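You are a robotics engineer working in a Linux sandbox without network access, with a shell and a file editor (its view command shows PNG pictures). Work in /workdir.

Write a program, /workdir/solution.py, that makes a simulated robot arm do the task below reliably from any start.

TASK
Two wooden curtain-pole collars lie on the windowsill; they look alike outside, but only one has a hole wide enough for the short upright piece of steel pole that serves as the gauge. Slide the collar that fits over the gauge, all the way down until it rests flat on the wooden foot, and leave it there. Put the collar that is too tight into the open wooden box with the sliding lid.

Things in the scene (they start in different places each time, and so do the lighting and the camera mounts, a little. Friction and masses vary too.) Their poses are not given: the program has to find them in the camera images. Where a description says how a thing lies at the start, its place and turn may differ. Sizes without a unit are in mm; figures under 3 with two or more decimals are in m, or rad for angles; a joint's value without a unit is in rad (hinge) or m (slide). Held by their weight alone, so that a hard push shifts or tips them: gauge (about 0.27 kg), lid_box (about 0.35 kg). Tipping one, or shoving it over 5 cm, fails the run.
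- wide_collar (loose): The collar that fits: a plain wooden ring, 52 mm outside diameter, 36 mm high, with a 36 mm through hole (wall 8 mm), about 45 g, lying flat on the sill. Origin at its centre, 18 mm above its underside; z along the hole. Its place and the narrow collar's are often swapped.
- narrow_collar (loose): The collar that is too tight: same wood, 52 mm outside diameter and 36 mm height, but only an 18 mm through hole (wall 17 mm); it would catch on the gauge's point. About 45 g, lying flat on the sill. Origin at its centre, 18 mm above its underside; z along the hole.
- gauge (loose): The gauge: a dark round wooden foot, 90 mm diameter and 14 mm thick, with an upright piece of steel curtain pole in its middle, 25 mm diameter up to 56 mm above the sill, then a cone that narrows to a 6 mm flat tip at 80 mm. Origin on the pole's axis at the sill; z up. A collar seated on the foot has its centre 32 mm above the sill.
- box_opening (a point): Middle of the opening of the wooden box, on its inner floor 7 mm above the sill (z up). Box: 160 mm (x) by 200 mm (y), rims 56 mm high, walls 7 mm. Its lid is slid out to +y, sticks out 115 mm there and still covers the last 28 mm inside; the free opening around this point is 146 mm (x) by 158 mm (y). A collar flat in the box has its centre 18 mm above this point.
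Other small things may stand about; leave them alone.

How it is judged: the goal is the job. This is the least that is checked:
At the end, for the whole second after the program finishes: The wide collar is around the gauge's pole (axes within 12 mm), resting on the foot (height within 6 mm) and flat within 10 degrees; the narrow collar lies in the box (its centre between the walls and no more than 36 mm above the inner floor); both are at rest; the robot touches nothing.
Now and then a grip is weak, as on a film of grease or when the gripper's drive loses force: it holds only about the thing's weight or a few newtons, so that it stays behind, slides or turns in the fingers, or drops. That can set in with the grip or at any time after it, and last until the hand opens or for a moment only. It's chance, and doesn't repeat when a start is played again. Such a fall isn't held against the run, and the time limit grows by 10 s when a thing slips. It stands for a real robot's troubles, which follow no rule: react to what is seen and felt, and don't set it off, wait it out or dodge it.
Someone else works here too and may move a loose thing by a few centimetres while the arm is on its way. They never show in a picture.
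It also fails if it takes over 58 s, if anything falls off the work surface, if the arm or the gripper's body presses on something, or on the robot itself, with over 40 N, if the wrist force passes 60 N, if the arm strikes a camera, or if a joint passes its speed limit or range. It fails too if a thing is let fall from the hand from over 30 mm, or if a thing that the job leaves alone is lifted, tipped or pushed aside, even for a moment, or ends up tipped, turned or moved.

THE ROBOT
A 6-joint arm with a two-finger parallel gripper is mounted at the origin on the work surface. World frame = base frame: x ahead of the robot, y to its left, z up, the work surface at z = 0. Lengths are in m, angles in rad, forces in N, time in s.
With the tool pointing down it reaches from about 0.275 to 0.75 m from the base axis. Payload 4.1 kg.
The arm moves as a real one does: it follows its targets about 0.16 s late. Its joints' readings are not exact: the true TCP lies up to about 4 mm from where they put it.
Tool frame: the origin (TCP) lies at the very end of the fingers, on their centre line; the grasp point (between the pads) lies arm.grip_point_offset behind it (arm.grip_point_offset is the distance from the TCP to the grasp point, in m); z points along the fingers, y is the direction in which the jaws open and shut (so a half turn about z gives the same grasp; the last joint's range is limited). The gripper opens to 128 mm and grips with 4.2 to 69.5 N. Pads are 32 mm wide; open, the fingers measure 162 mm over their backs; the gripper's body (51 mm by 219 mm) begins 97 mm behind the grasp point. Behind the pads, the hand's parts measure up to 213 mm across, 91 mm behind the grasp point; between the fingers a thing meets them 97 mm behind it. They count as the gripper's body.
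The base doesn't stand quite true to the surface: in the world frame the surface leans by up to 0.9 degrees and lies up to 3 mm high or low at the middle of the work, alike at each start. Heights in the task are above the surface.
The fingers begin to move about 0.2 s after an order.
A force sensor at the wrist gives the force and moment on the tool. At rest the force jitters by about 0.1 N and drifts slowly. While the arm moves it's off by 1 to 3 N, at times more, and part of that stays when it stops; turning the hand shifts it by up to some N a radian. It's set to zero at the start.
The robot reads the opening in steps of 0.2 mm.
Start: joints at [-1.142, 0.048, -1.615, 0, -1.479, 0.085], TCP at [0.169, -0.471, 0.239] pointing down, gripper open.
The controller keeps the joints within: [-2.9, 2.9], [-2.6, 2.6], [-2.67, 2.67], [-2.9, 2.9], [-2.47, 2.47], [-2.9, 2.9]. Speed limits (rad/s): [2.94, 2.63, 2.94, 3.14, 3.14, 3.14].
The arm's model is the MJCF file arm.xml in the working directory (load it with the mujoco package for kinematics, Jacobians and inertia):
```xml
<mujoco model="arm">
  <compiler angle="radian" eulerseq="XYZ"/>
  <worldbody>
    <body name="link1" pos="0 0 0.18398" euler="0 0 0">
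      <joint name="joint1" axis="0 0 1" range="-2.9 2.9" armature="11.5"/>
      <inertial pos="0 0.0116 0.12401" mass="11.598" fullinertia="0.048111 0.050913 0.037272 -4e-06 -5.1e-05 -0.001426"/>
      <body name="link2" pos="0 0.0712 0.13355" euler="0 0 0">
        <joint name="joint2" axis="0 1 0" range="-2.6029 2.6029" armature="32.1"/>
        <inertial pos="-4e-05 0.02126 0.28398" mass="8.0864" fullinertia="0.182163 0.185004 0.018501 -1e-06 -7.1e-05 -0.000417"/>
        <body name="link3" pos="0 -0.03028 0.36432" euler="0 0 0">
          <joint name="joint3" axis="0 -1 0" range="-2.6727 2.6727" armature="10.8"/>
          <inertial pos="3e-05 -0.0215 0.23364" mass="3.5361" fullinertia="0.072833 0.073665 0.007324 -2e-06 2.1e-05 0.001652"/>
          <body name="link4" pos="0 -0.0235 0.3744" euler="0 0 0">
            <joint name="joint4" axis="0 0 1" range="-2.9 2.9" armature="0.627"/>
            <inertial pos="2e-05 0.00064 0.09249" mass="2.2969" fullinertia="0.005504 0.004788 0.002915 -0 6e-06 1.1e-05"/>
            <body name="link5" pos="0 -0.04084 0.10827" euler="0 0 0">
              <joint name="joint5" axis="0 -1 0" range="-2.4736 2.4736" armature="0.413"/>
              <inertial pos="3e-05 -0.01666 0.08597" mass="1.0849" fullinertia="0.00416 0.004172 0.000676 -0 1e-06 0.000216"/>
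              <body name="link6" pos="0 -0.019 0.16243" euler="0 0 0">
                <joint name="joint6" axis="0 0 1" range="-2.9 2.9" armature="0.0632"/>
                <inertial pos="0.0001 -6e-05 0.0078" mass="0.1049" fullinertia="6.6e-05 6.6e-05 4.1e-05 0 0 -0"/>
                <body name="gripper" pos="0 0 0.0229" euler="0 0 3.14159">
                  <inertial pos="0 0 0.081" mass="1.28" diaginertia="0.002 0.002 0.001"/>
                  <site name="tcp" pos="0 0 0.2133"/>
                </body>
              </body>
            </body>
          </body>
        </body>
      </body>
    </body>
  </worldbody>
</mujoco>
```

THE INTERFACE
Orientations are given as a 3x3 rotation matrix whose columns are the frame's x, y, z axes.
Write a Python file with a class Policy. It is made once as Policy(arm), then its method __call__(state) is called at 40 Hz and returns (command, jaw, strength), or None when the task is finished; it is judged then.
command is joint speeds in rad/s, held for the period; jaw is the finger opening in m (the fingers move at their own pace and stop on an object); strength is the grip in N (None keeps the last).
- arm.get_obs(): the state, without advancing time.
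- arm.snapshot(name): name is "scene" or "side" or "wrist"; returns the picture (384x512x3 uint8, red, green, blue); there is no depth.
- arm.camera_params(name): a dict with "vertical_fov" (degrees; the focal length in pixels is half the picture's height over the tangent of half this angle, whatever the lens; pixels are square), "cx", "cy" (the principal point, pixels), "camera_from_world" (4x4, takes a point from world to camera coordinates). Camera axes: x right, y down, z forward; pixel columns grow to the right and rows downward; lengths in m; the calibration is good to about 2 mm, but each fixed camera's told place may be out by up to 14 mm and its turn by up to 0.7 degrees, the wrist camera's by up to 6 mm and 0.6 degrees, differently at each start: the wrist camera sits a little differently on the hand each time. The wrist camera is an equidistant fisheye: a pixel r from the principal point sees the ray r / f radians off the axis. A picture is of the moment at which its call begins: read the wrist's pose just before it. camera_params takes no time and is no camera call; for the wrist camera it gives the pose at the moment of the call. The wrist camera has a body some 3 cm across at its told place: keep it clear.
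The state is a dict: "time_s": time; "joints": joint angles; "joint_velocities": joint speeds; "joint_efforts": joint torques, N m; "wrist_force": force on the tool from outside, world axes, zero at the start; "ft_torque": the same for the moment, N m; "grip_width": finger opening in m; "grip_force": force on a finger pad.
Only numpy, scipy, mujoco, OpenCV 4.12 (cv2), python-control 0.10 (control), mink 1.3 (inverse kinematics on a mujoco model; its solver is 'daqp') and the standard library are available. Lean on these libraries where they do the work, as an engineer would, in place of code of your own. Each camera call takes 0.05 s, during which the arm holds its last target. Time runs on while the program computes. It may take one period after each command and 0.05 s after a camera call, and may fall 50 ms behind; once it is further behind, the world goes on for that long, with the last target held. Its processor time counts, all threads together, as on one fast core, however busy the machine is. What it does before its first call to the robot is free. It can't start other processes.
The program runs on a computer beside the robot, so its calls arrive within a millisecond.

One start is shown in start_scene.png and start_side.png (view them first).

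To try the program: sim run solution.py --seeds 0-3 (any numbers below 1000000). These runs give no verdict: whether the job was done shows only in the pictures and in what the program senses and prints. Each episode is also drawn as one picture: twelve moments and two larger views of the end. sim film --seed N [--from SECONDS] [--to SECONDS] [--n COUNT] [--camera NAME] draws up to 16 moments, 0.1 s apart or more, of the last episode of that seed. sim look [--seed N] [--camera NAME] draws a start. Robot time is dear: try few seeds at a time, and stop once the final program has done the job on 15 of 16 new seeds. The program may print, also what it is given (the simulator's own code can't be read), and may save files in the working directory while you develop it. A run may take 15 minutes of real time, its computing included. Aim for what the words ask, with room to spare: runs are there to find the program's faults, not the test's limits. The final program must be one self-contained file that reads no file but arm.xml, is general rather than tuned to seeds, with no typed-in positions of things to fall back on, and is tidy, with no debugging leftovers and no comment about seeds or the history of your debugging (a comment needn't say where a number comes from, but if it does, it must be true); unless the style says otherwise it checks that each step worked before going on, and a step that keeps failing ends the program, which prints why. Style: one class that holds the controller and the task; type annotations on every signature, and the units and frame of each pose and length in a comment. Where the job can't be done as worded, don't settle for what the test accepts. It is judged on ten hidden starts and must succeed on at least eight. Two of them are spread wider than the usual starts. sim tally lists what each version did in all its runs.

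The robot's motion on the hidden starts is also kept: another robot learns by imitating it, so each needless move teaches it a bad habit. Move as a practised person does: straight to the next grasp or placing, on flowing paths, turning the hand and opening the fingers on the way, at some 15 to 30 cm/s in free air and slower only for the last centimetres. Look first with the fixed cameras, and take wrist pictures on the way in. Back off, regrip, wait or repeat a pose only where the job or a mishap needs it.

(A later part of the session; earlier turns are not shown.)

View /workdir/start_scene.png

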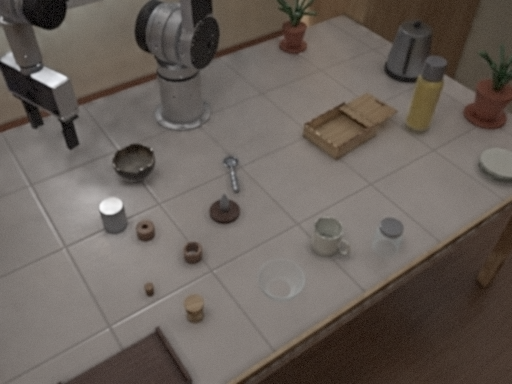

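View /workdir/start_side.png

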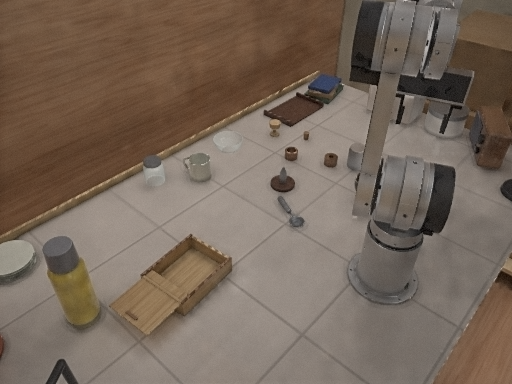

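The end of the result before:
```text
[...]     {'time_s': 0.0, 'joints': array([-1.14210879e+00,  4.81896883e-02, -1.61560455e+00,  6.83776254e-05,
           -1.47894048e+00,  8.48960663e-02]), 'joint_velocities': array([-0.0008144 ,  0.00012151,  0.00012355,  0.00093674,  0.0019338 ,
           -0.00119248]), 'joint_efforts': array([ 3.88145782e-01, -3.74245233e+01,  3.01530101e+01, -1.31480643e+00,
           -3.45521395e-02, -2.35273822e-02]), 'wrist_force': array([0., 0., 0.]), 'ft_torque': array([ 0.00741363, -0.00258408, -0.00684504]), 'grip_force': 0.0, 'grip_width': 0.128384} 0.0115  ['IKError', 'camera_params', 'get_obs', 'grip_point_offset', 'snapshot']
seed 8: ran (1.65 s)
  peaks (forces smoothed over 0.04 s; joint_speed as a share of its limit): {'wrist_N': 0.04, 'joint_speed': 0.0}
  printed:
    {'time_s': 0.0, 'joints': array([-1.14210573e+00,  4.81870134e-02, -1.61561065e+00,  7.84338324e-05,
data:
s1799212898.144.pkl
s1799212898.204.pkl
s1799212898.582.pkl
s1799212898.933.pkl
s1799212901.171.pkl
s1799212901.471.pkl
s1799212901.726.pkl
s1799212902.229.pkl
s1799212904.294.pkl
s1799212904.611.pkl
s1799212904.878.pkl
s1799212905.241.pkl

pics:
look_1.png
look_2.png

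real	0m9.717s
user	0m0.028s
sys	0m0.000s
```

```bash
cd /workdir; cat > mont.py <<'E'
import pickle,glob,cv2,numpy as np
fs=sorted(glob.glob('data/s*.pkl'))
D=[pickle.load(open(f,'rb')) for f in fs]
for n in ('scene','side','wrist'):
    ims=[d[n][1][0][:,:,::-1] for d in D]
    cv2.imwrite(f'pics/m_{n}.png',np.vstack([np.hstack(ims[i*3:i*3+3]) for i in range(4)]))
# top-down
def top(d,n,z=0.0,res=0.002):
    p,im=d[n]; im=np.mean(im,0).astype(np.uint8)
    xs=np.arange(0.95,0.0,-res); ys=np.arange(0.75,-0.65,-res)
    X,Y=np.meshgrid(xs,ys,indexing='ij')
    P=np.stack([X,Y,0*X+z,0*X+1],-1)@p['camera_from_world'].T
    f=192/np.tan(np.radians(p['vertical_fov']/2))
    o=cv2.remap(im,(f*P[...,0]/P[...,2]+p['cx']).astype('f4'),(f*P[...,1]/P[...,2]+p['cy']).astype('f4'),cv2.INTER_LINEAR)[:,:,::-1].copy()
    for x in np.arange(0,1,.1):
        for y in np.arange(-.6,.75,.1):
            cv2.circle(o,(int((0.75-y)/res),int((0.95-x)/res)),1 if abs(y)>.01 else 2,(0,0,255),-1)
    return o
cv2.imwrite('pics/m_top.png',np.vstack([np.hstack([top(d,'scene'),top(d,'side')]) for d in D[:3]]))
for n in ('scene','side','wrist'):
    for d in D[:6]: print(n,np.linalg.inv(d[n][0]['camera_from_world'])[:3,3])
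E
python3 mont.py
```

View /workdir/pics/m_scene.png

View /workdir/pics/m_side.png

View /workdir/pics/m_top.png

View /workdir/pics/m_wrist.png

```text
scene [ 1.37075827 -0.69212366  1.10924673]
scene [ 1.3813253  -0.66012387  1.13265534]
scene [ 1.36465274 -0.67242509  1.15504055]
scene [ 1.3831585  -0.67373156  1.13468781]
scene [ 1.37474551 -0.67980874  1.13765148]
scene [ 1.37989555 -0.65098766  1.14088027]
side [-0.27345344  0.89998455  0.97017196]
side [-0.27489188  0.90915707  0.99322629]
side [-0.27329287  0.88628028  0.95497573]
side [-0.29391115  0.91786164  0.95908448]
side [-0.29479735  0.89602399  0.98017986]
side [-0.25814146  0.8702893   0.98529186]
wrist [ 0.21533195 -0.53652742  0.43148809]
wrist [ 0.21533016 -0.53652847  0.4314885 ]
wrist [ 0.21533375 -0.53652697  0.43148768]
wrist [ 0.21533257 -0.53652694  0.43148794]
wrist [ 0.21533129 -0.53652807  0.43148825]
wrist [ 0.21533184 -0.53652751  0.43148811]
```

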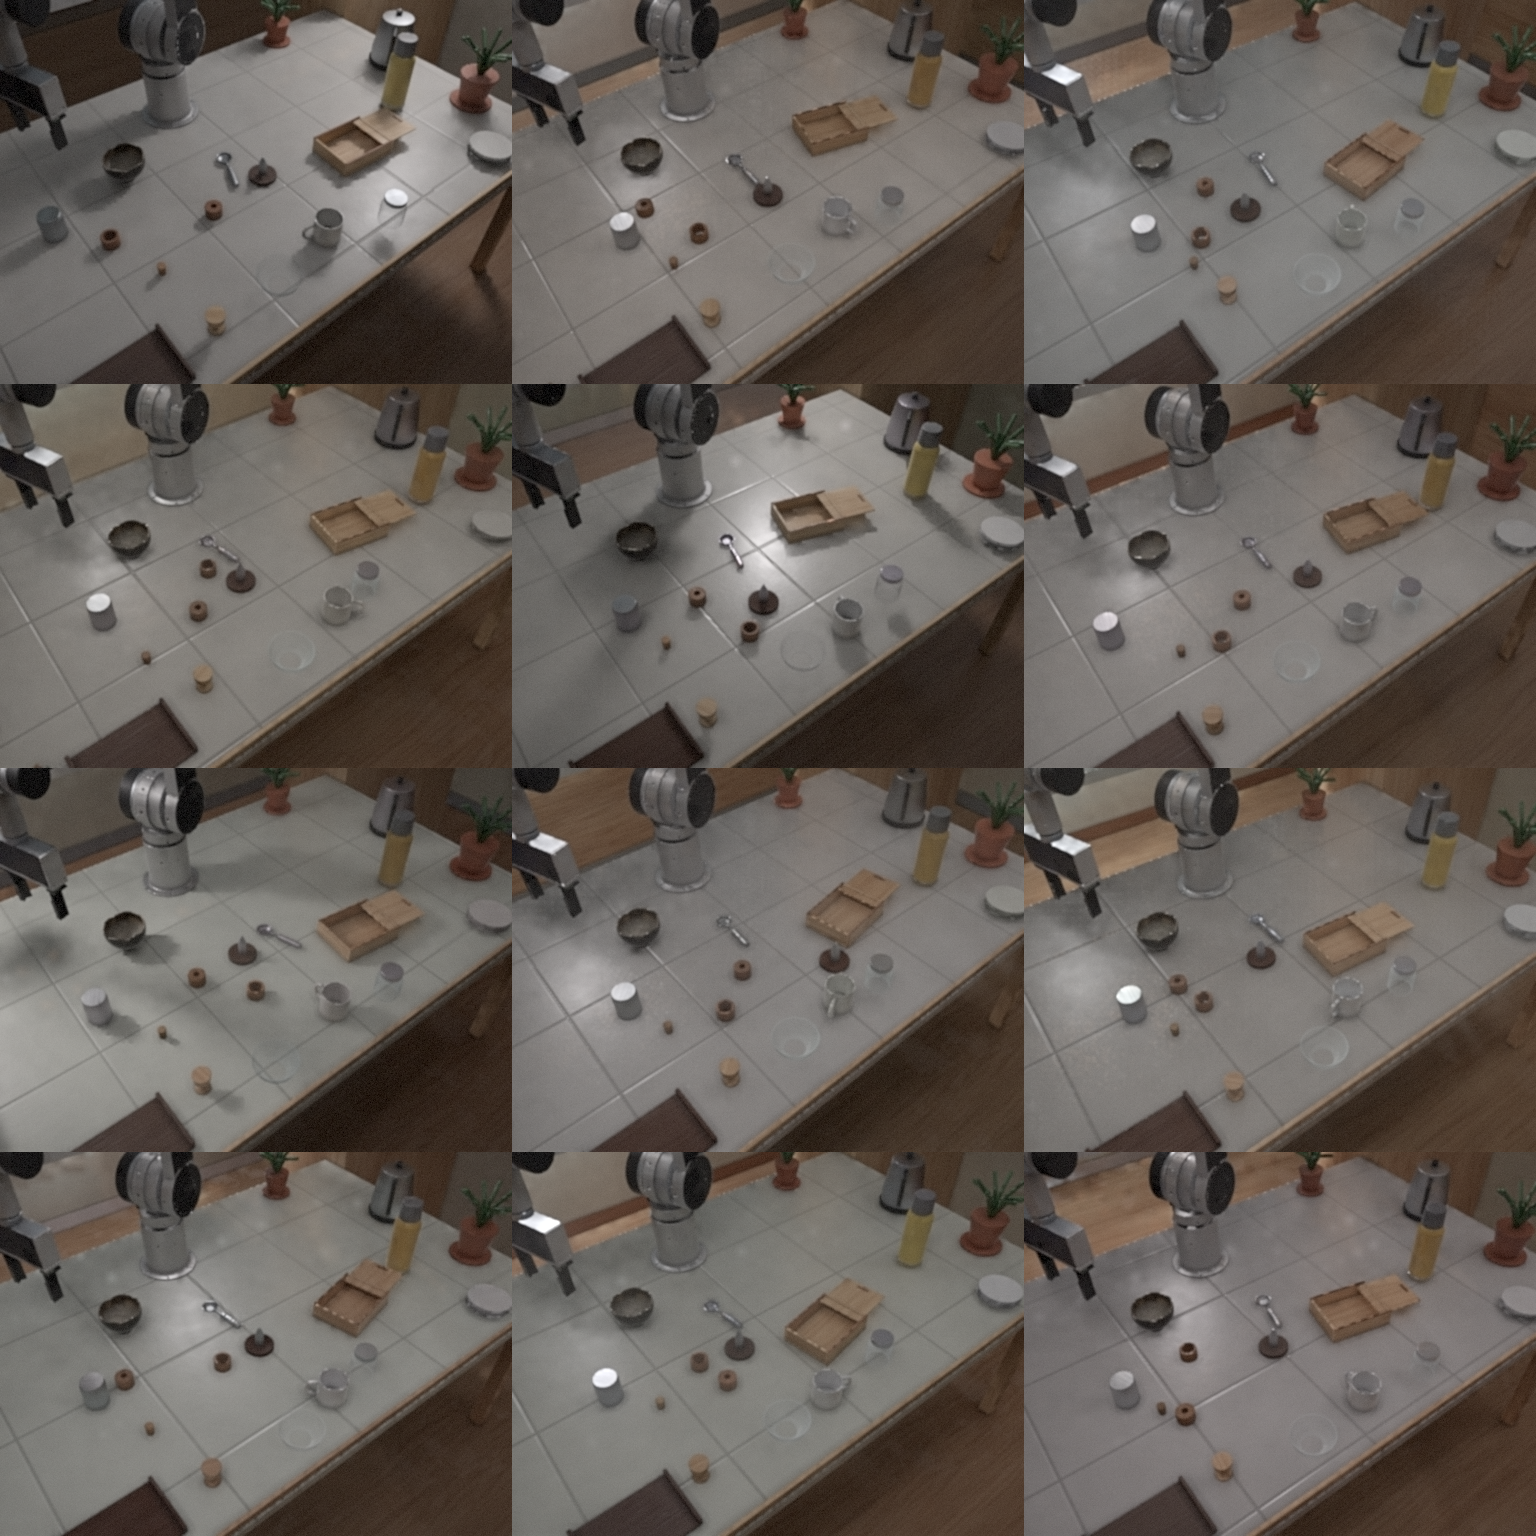

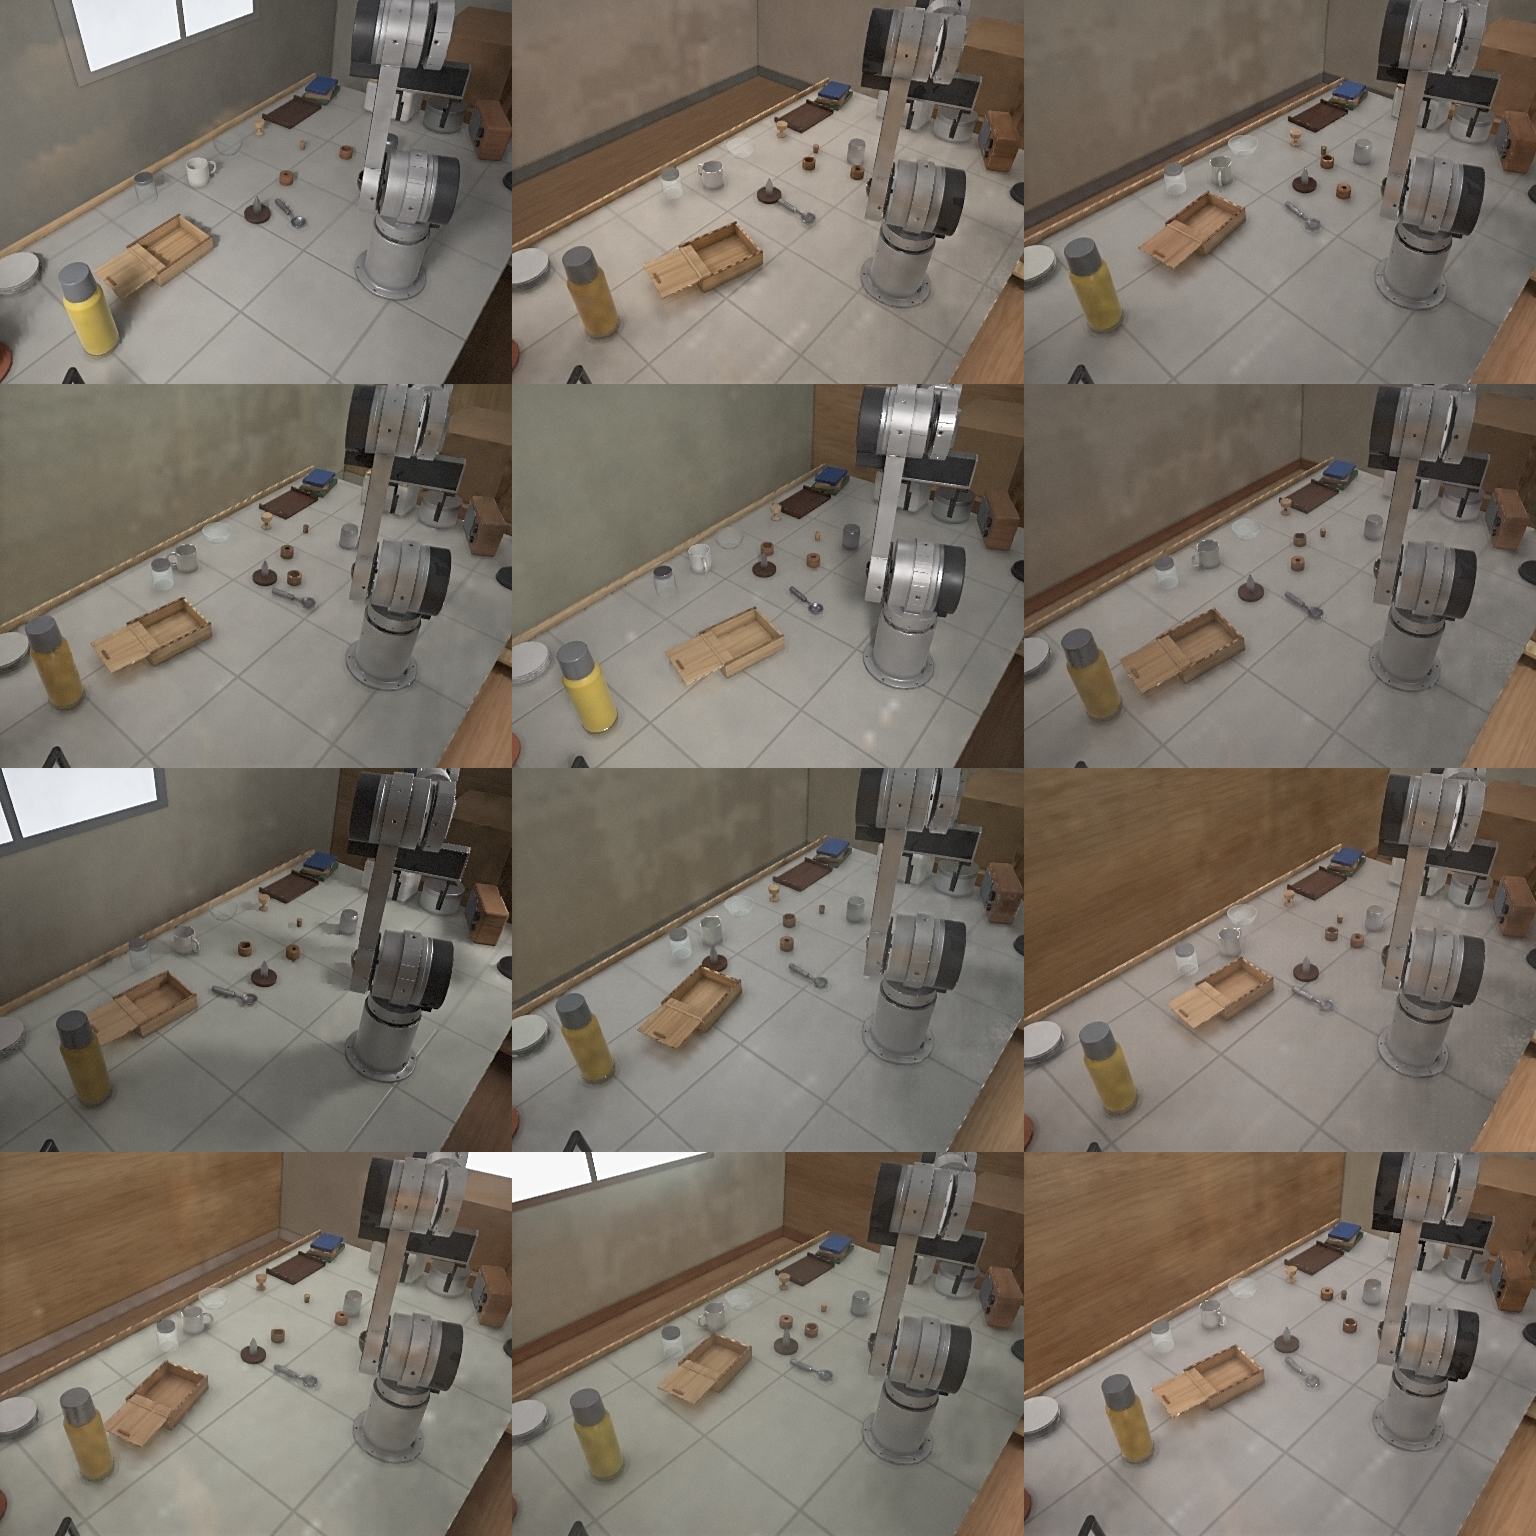

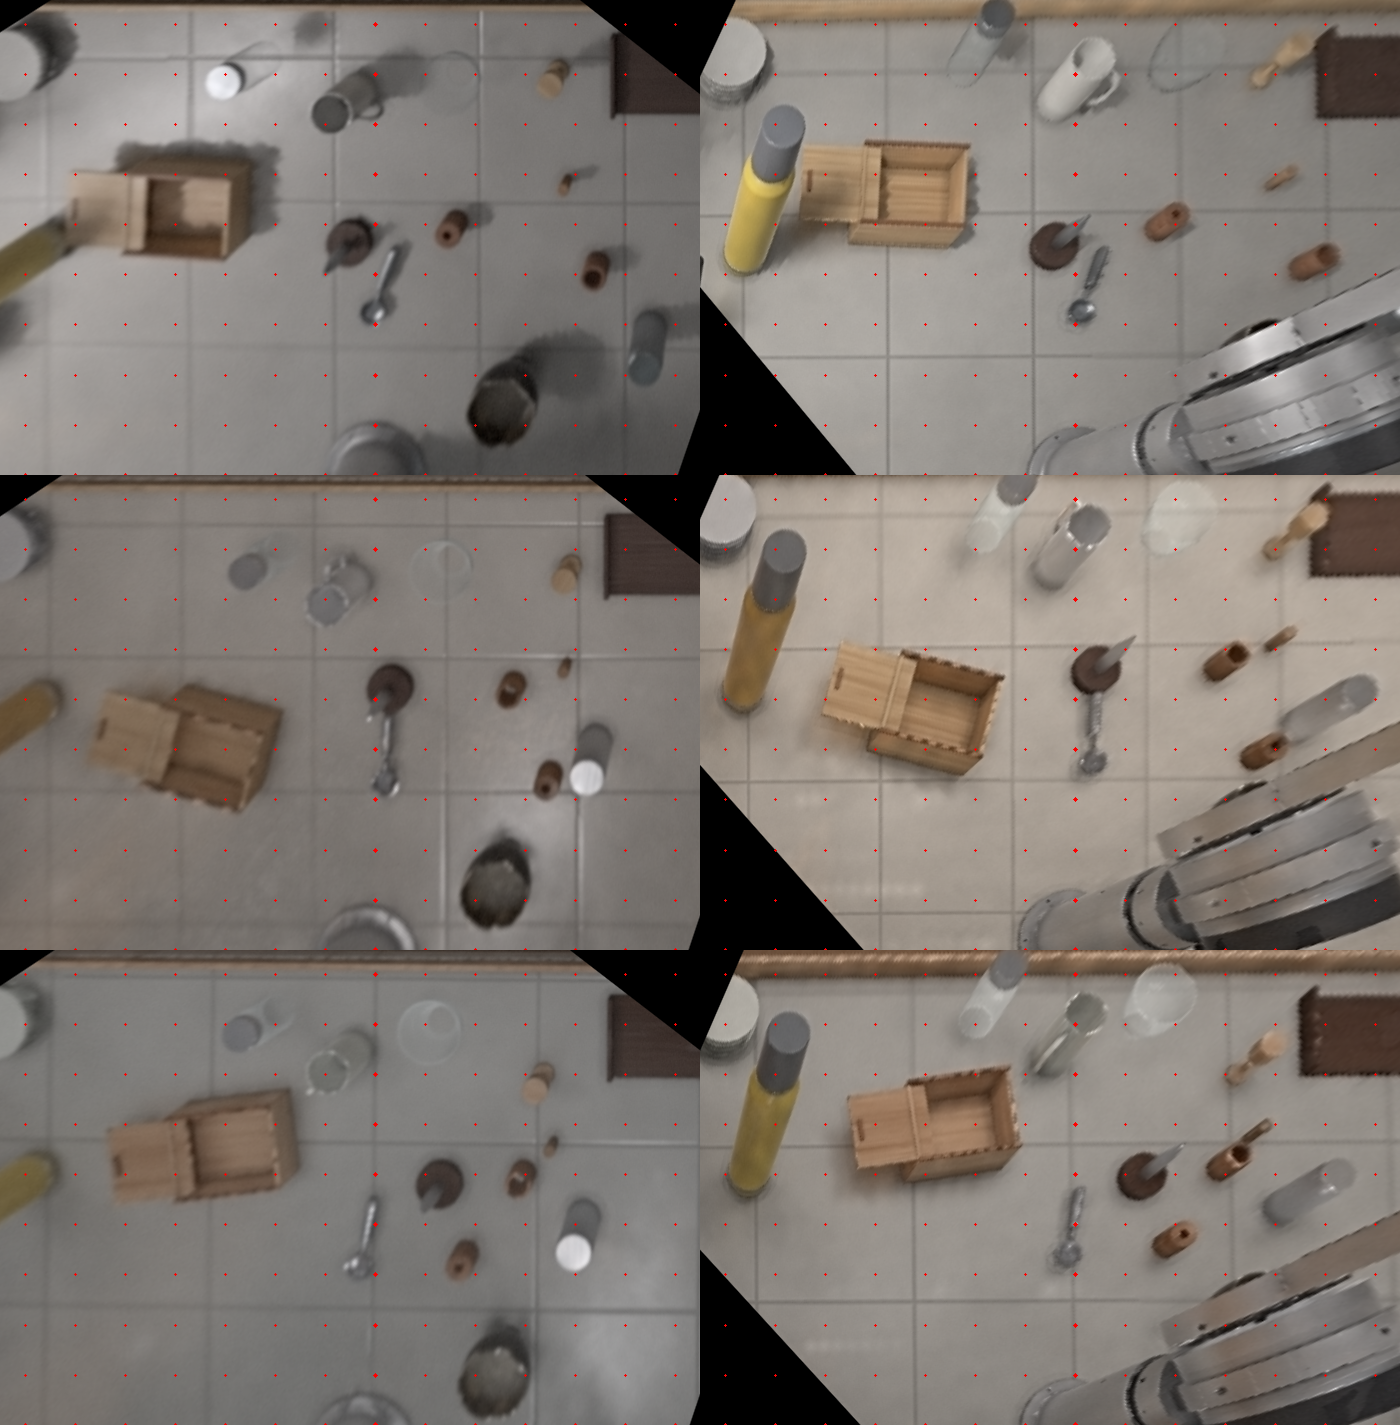

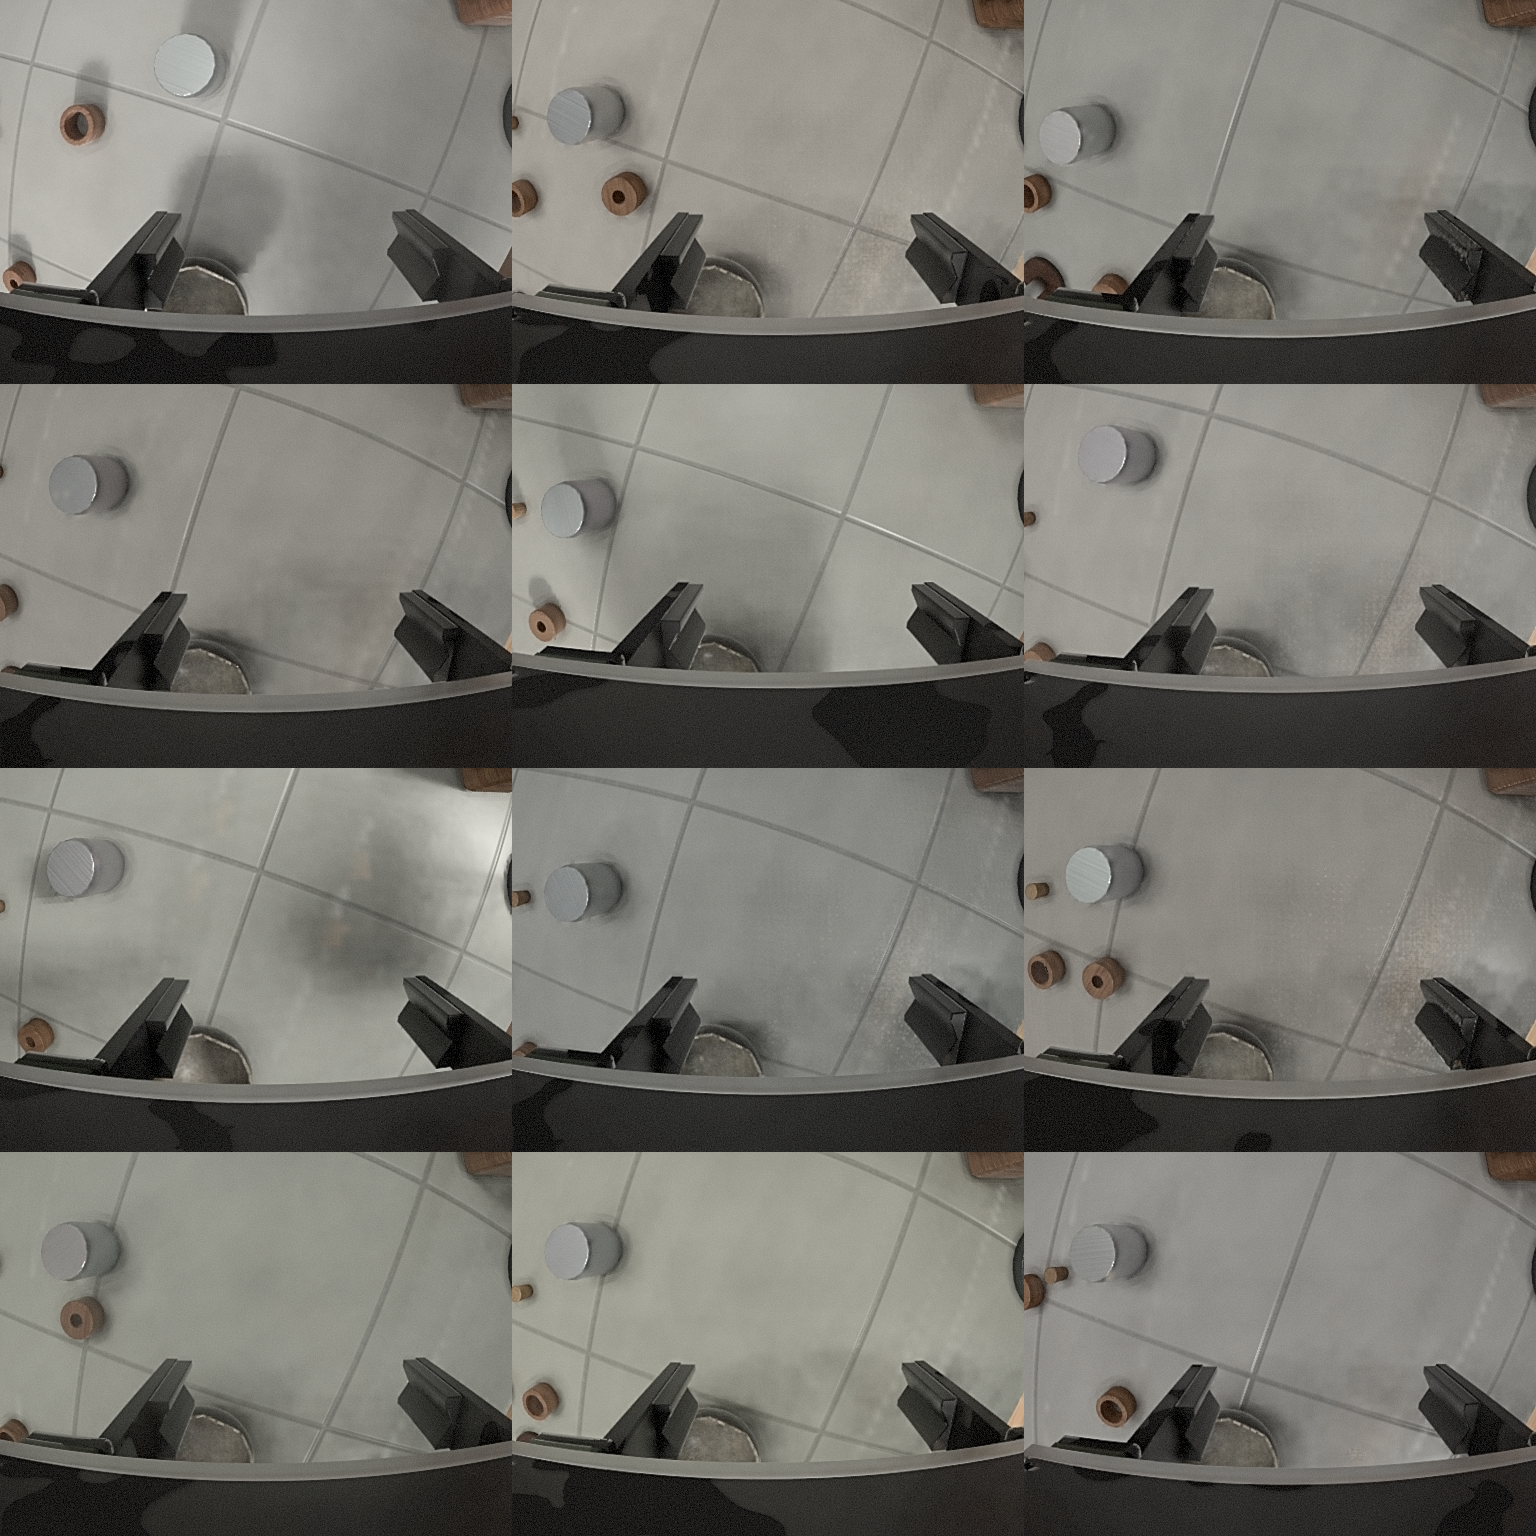

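```bash
cd /workdir; cat > z.py <<'E'
import pickle,glob,cv2,numpy as np,mujoco
np.set_printoptions(precision=4,suppress=True)
D=[pickle.load(open(f,'rb')) for f in sorted(glob.glob('data/s*.pkl'))]
m=mujoco.MjModel.from_xml_path('arm.xml'); d=mujoco.MjData(m)
d.qpos[:]=D[0]['st']['joints']; mujoco.mj_kinematics(m,d)
T=np.eye(4);T[:3,:3]=d.site_xmat[0].reshape(3,3);T[:3,3]=d.site_xpos[0]
print(T, np.linalg.inv(D[0]['wrist'][0]['camera_from_world']@T),sep='\n')
g=lambda im:(255*(im/255.)**0.6).astype('u1')
rows=[]
for k in (0,10):
    im=g(D[k]['wrist'][1][0][:,:,::-1])
    rows.append(np.hstack([cv2.resize(im[190:330,70:220],None,fx=5,fy=5,interpolation=cv2.INTER_CUBIC),cv2.resize(im[190:330,362:512],None,fx=5,fy=5,interpolation=cv2.INTER_CUBIC)]))
cv2.imwrite('pics/z.png',np.vstack(rows))
rows=[]
for k in (1,4):
    rows.append(np.hstack([cv2.resize(D[k]['scene'][1][0][160:300,90:290,::-1],None,fx=4,fy=4,interpolation=cv2.INTER_CUBIC),cv2.resize(D[k]['side'][1][0][100:240,190:390,::-1],None,fx=4,fy=4,interpolation=cv2.INTER_CUBIC)]))
cv2.imwrite('pics/z2.png',np.vstack(rows))
E
python3 z.py
```

View /workdir/pics/z.png

View /workdir/pics/z2.png

```text
[[ 0.3371 -0.9415 -0.0004  0.1683]
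 [-0.9415 -0.3371  0.0011 -0.4703]
 [-0.0011  0.     -1.      0.238 ]
 [ 0.      0.      0.      1.    ]]
[[ 0.0003 -0.9681 -0.2506  0.078 ]
 [ 1.      0.0001  0.0007 -0.0219]
 [-0.0007 -0.2506  0.9681 -0.1936]
 [ 0.      0.      0.      1.    ]]
```

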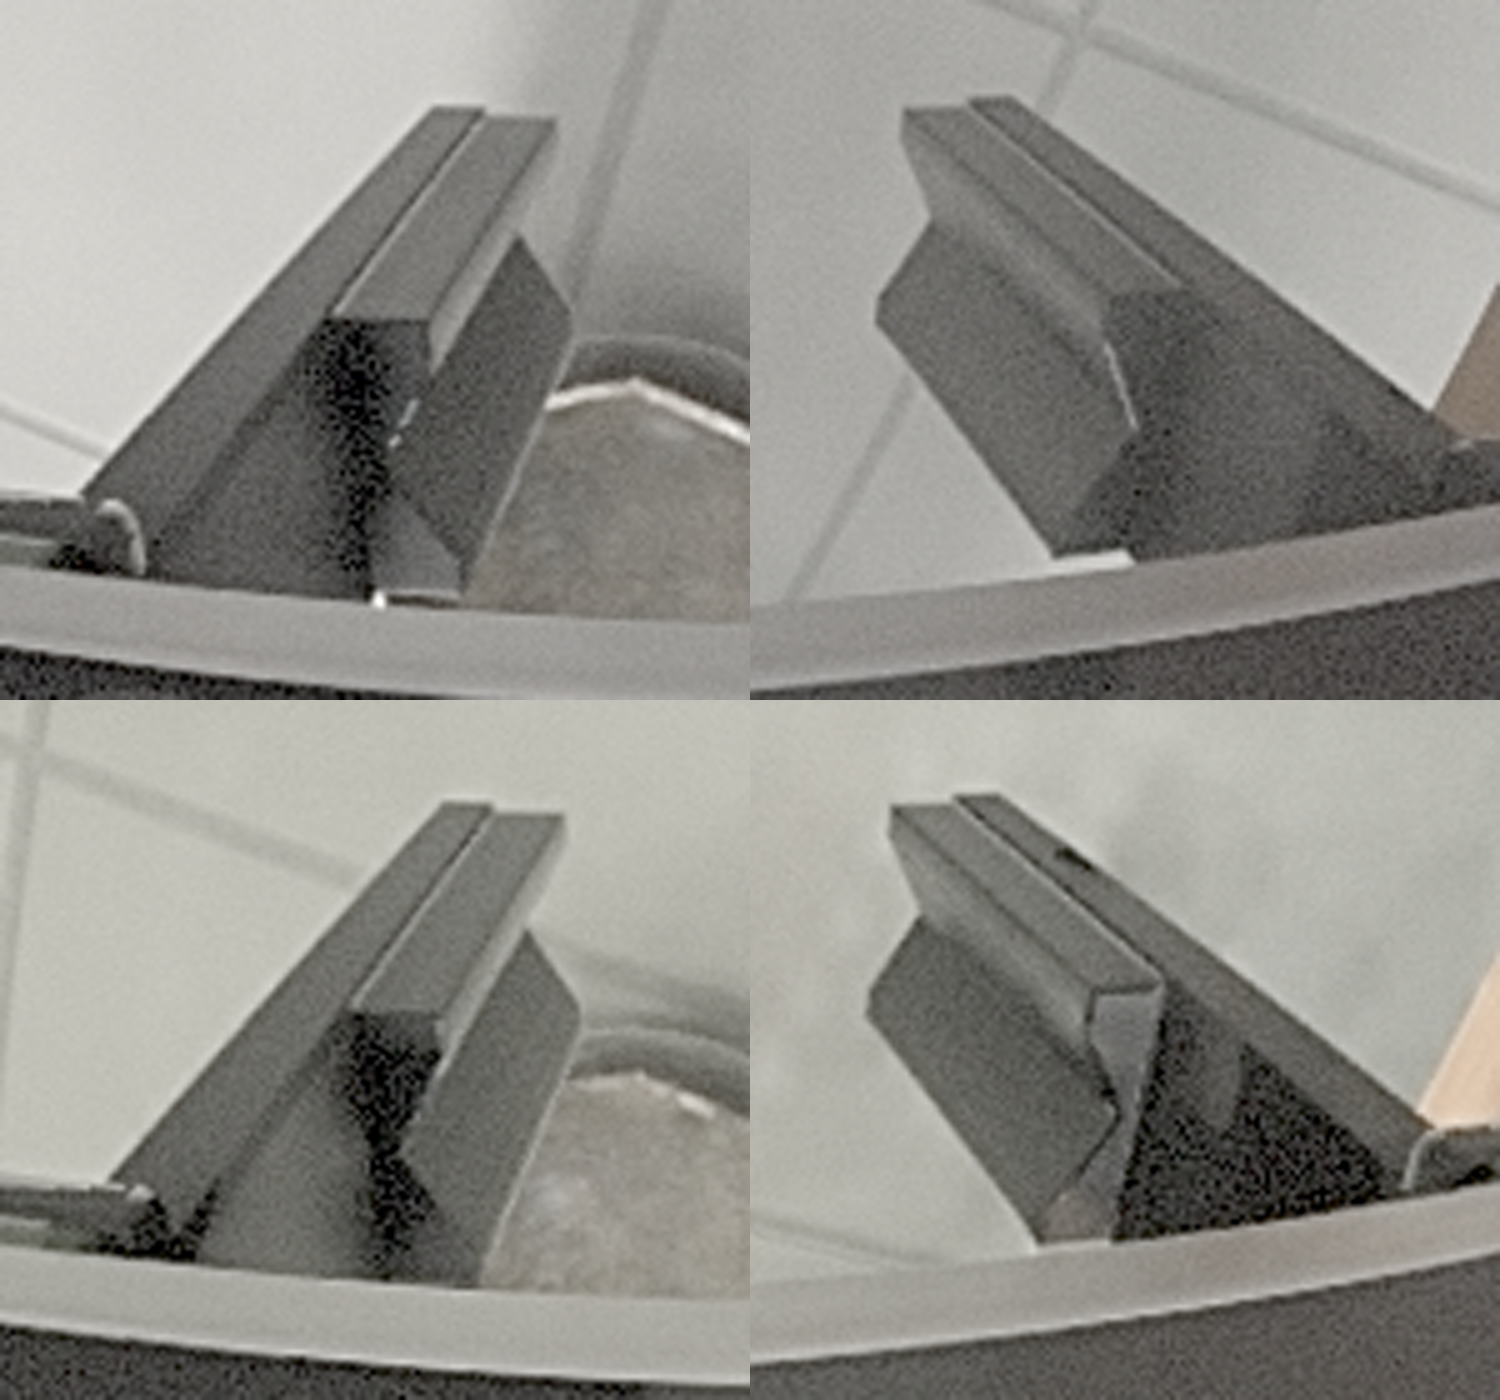

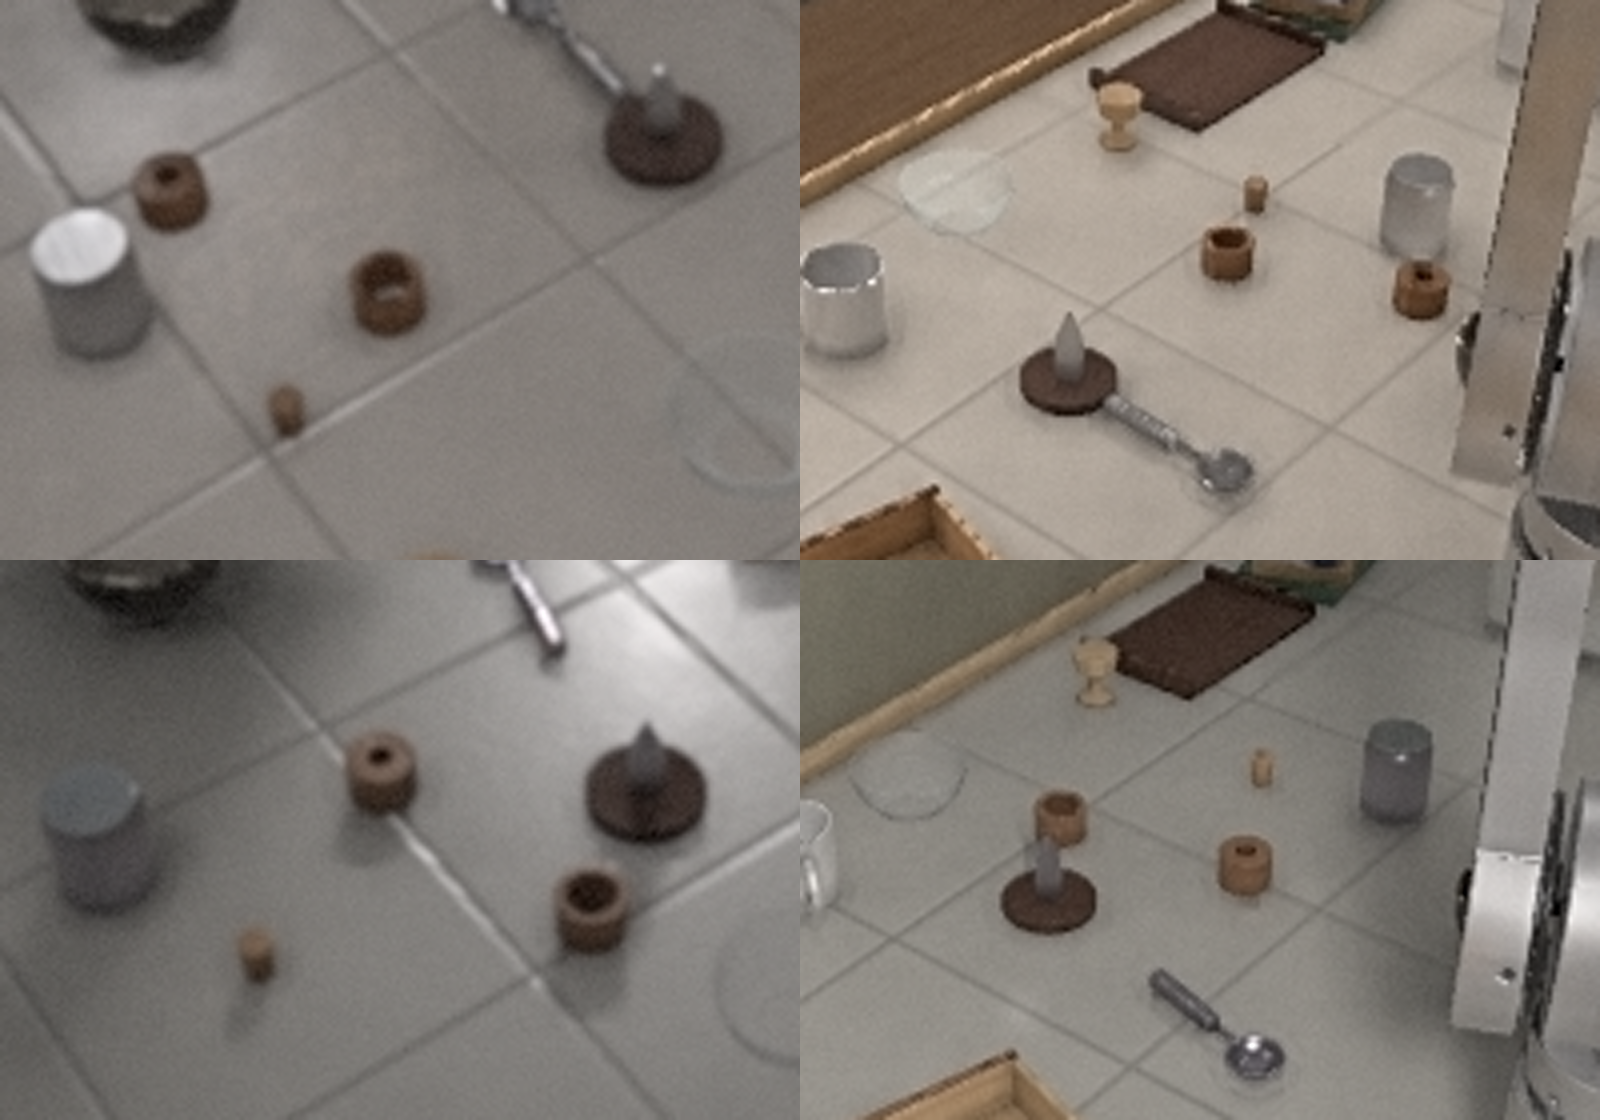

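```bash
cd /workdir; cat > z.py <<'E'
import pickle,glob,cv2,numpy as np,mujoco
np.set_printoptions(precision=1,suppress=True,linewidth=200)
D=[pickle.load(open(f,'rb')) for f in sorted(glob.glob('data/s*.pkl'))]
m=mujoco.MjModel.from_xml_path('arm.xml'); d=mujoco.MjData(m)
d.qpos[:]=D[0]['st']['joints']; mujoco.mj_kinematics(m,d)
T=np.eye(4);T[:3,:3]=d.site_xmat[0].reshape(3,3);T[:3,3]=d.site_xpos[0]
p=D[0]['wrist'][0]; C=np.linalg.inv(p['camera_from_world']@T); f=192/np.tan(np.radians(p['vertical_fov']/2))
def ray(u,v):
    a=np.array([u-p['cx'],v-p['cy']])/f; r=np.linalg.norm(a); return C[:3,:3]@np.r_[a/r*np.sin(r),np.cos(r)]
def bp(u,v,ax=2,val=0):
    r=ray(u,v); return 1000*(C[:3,3]+r*(val-C[ax,3])/r[ax])
for k,(pl,pr) in {0:([(430,106),(485,107),(557,118),(555,145),(514,230),(573,305),(573,330)],[(1013,96),(968,98),(903,107),(902,135),(930,218),(876,298),(876,322)]),
   10:([(443,102),(493,102),(566,114),(564,140),(524,228),(581,303),(581,328)],[(999,94),(952,95),(890,105),(889,132),(920,215),(868,292),(867,318)])}.items():
    for u,v in pl: print(k,bp(u/5-.4+70,v/5-.4+190))
    for u,v in pr: print(k,bp((u-750)/5-.4+362,v/5-.4+190))
print(bp(85/5+70,495/5+190,0,.016),bp((1435-750)/5+362,412/5+190,0,.016), bp(330/5+70,318/5+190,0,.016),bp(430/5+70,318/5+190,0,.016))
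rows=[]
for k in (0,4,6,10):
    r=[]
    for n in ('scene','side','wrist'):
        im=cv2.GaussianBlur(D[k][n][1][0].astype('f4'),(0,0),0.8)
        im/=np.median(im[150:300,150:350].reshape(-1,3),0)
        w=(im[...,0]-im[...,1]*.5-im[...,2]*.5)/(im.mean(2)+.15)
        r.append(cv2.applyColorMap(np.clip(w*400+30,0,255).astype('u1'),cv2.COLORMAP_TURBO))
    rows.append(np.hstack(r))
cv2.imwrite('pics/z.png',np.vstack(rows))
E
python3 z.py
```

View /workdir/pics/z.png

```text
0 [ 11.9 -84.6   0. ]
0 [ 11.9 -77.5   0. ]
0 [ 10.6 -68.6   0. ]
0 [  7.1 -69.1   0. ]
0 [ -4.2 -75.2   0. ]
0 [-14.3 -68.4   0. ]
0 [-17.8 -68.7   0. ]
0 [12.6 77.   0. ]
0 [12.5 70.5  0. ]
0 [11.5 61.5  0. ]
0 [ 7.7 61.8  0. ]
0 [-3.7 67.3  0. ]
0 [-14.7  61.2   0. ]
0 [-18.2  61.7   0. ]
10 [ 12.5 -82.8   0. ]
10 [ 12.6 -76.5   0. ]
10 [ 11.1 -67.4  -0. ]
10 [  7.8 -67.9   0. ]
10 [ -3.9 -73.9   0. ]
10 [-14.  -67.3   0. ]
10 [-17.5 -67.6   0. ]
10 [12.9 74.9  0. ]
10 [12.9 68.2  0. ]
10 [11.8 59.7  0. ]
10 [ 8.2 60.   0. ]
10 [-3.2 65.8  0. ]
10 [-13.8  60.    0. ]
10 [-17.6  60.4   0. ]
[ 16.  -82.  -98.9] [ 16.   74.8 -93.5] [ 16.  -73.3 -68.2] [ 16.  -64.6 -67.3]
```

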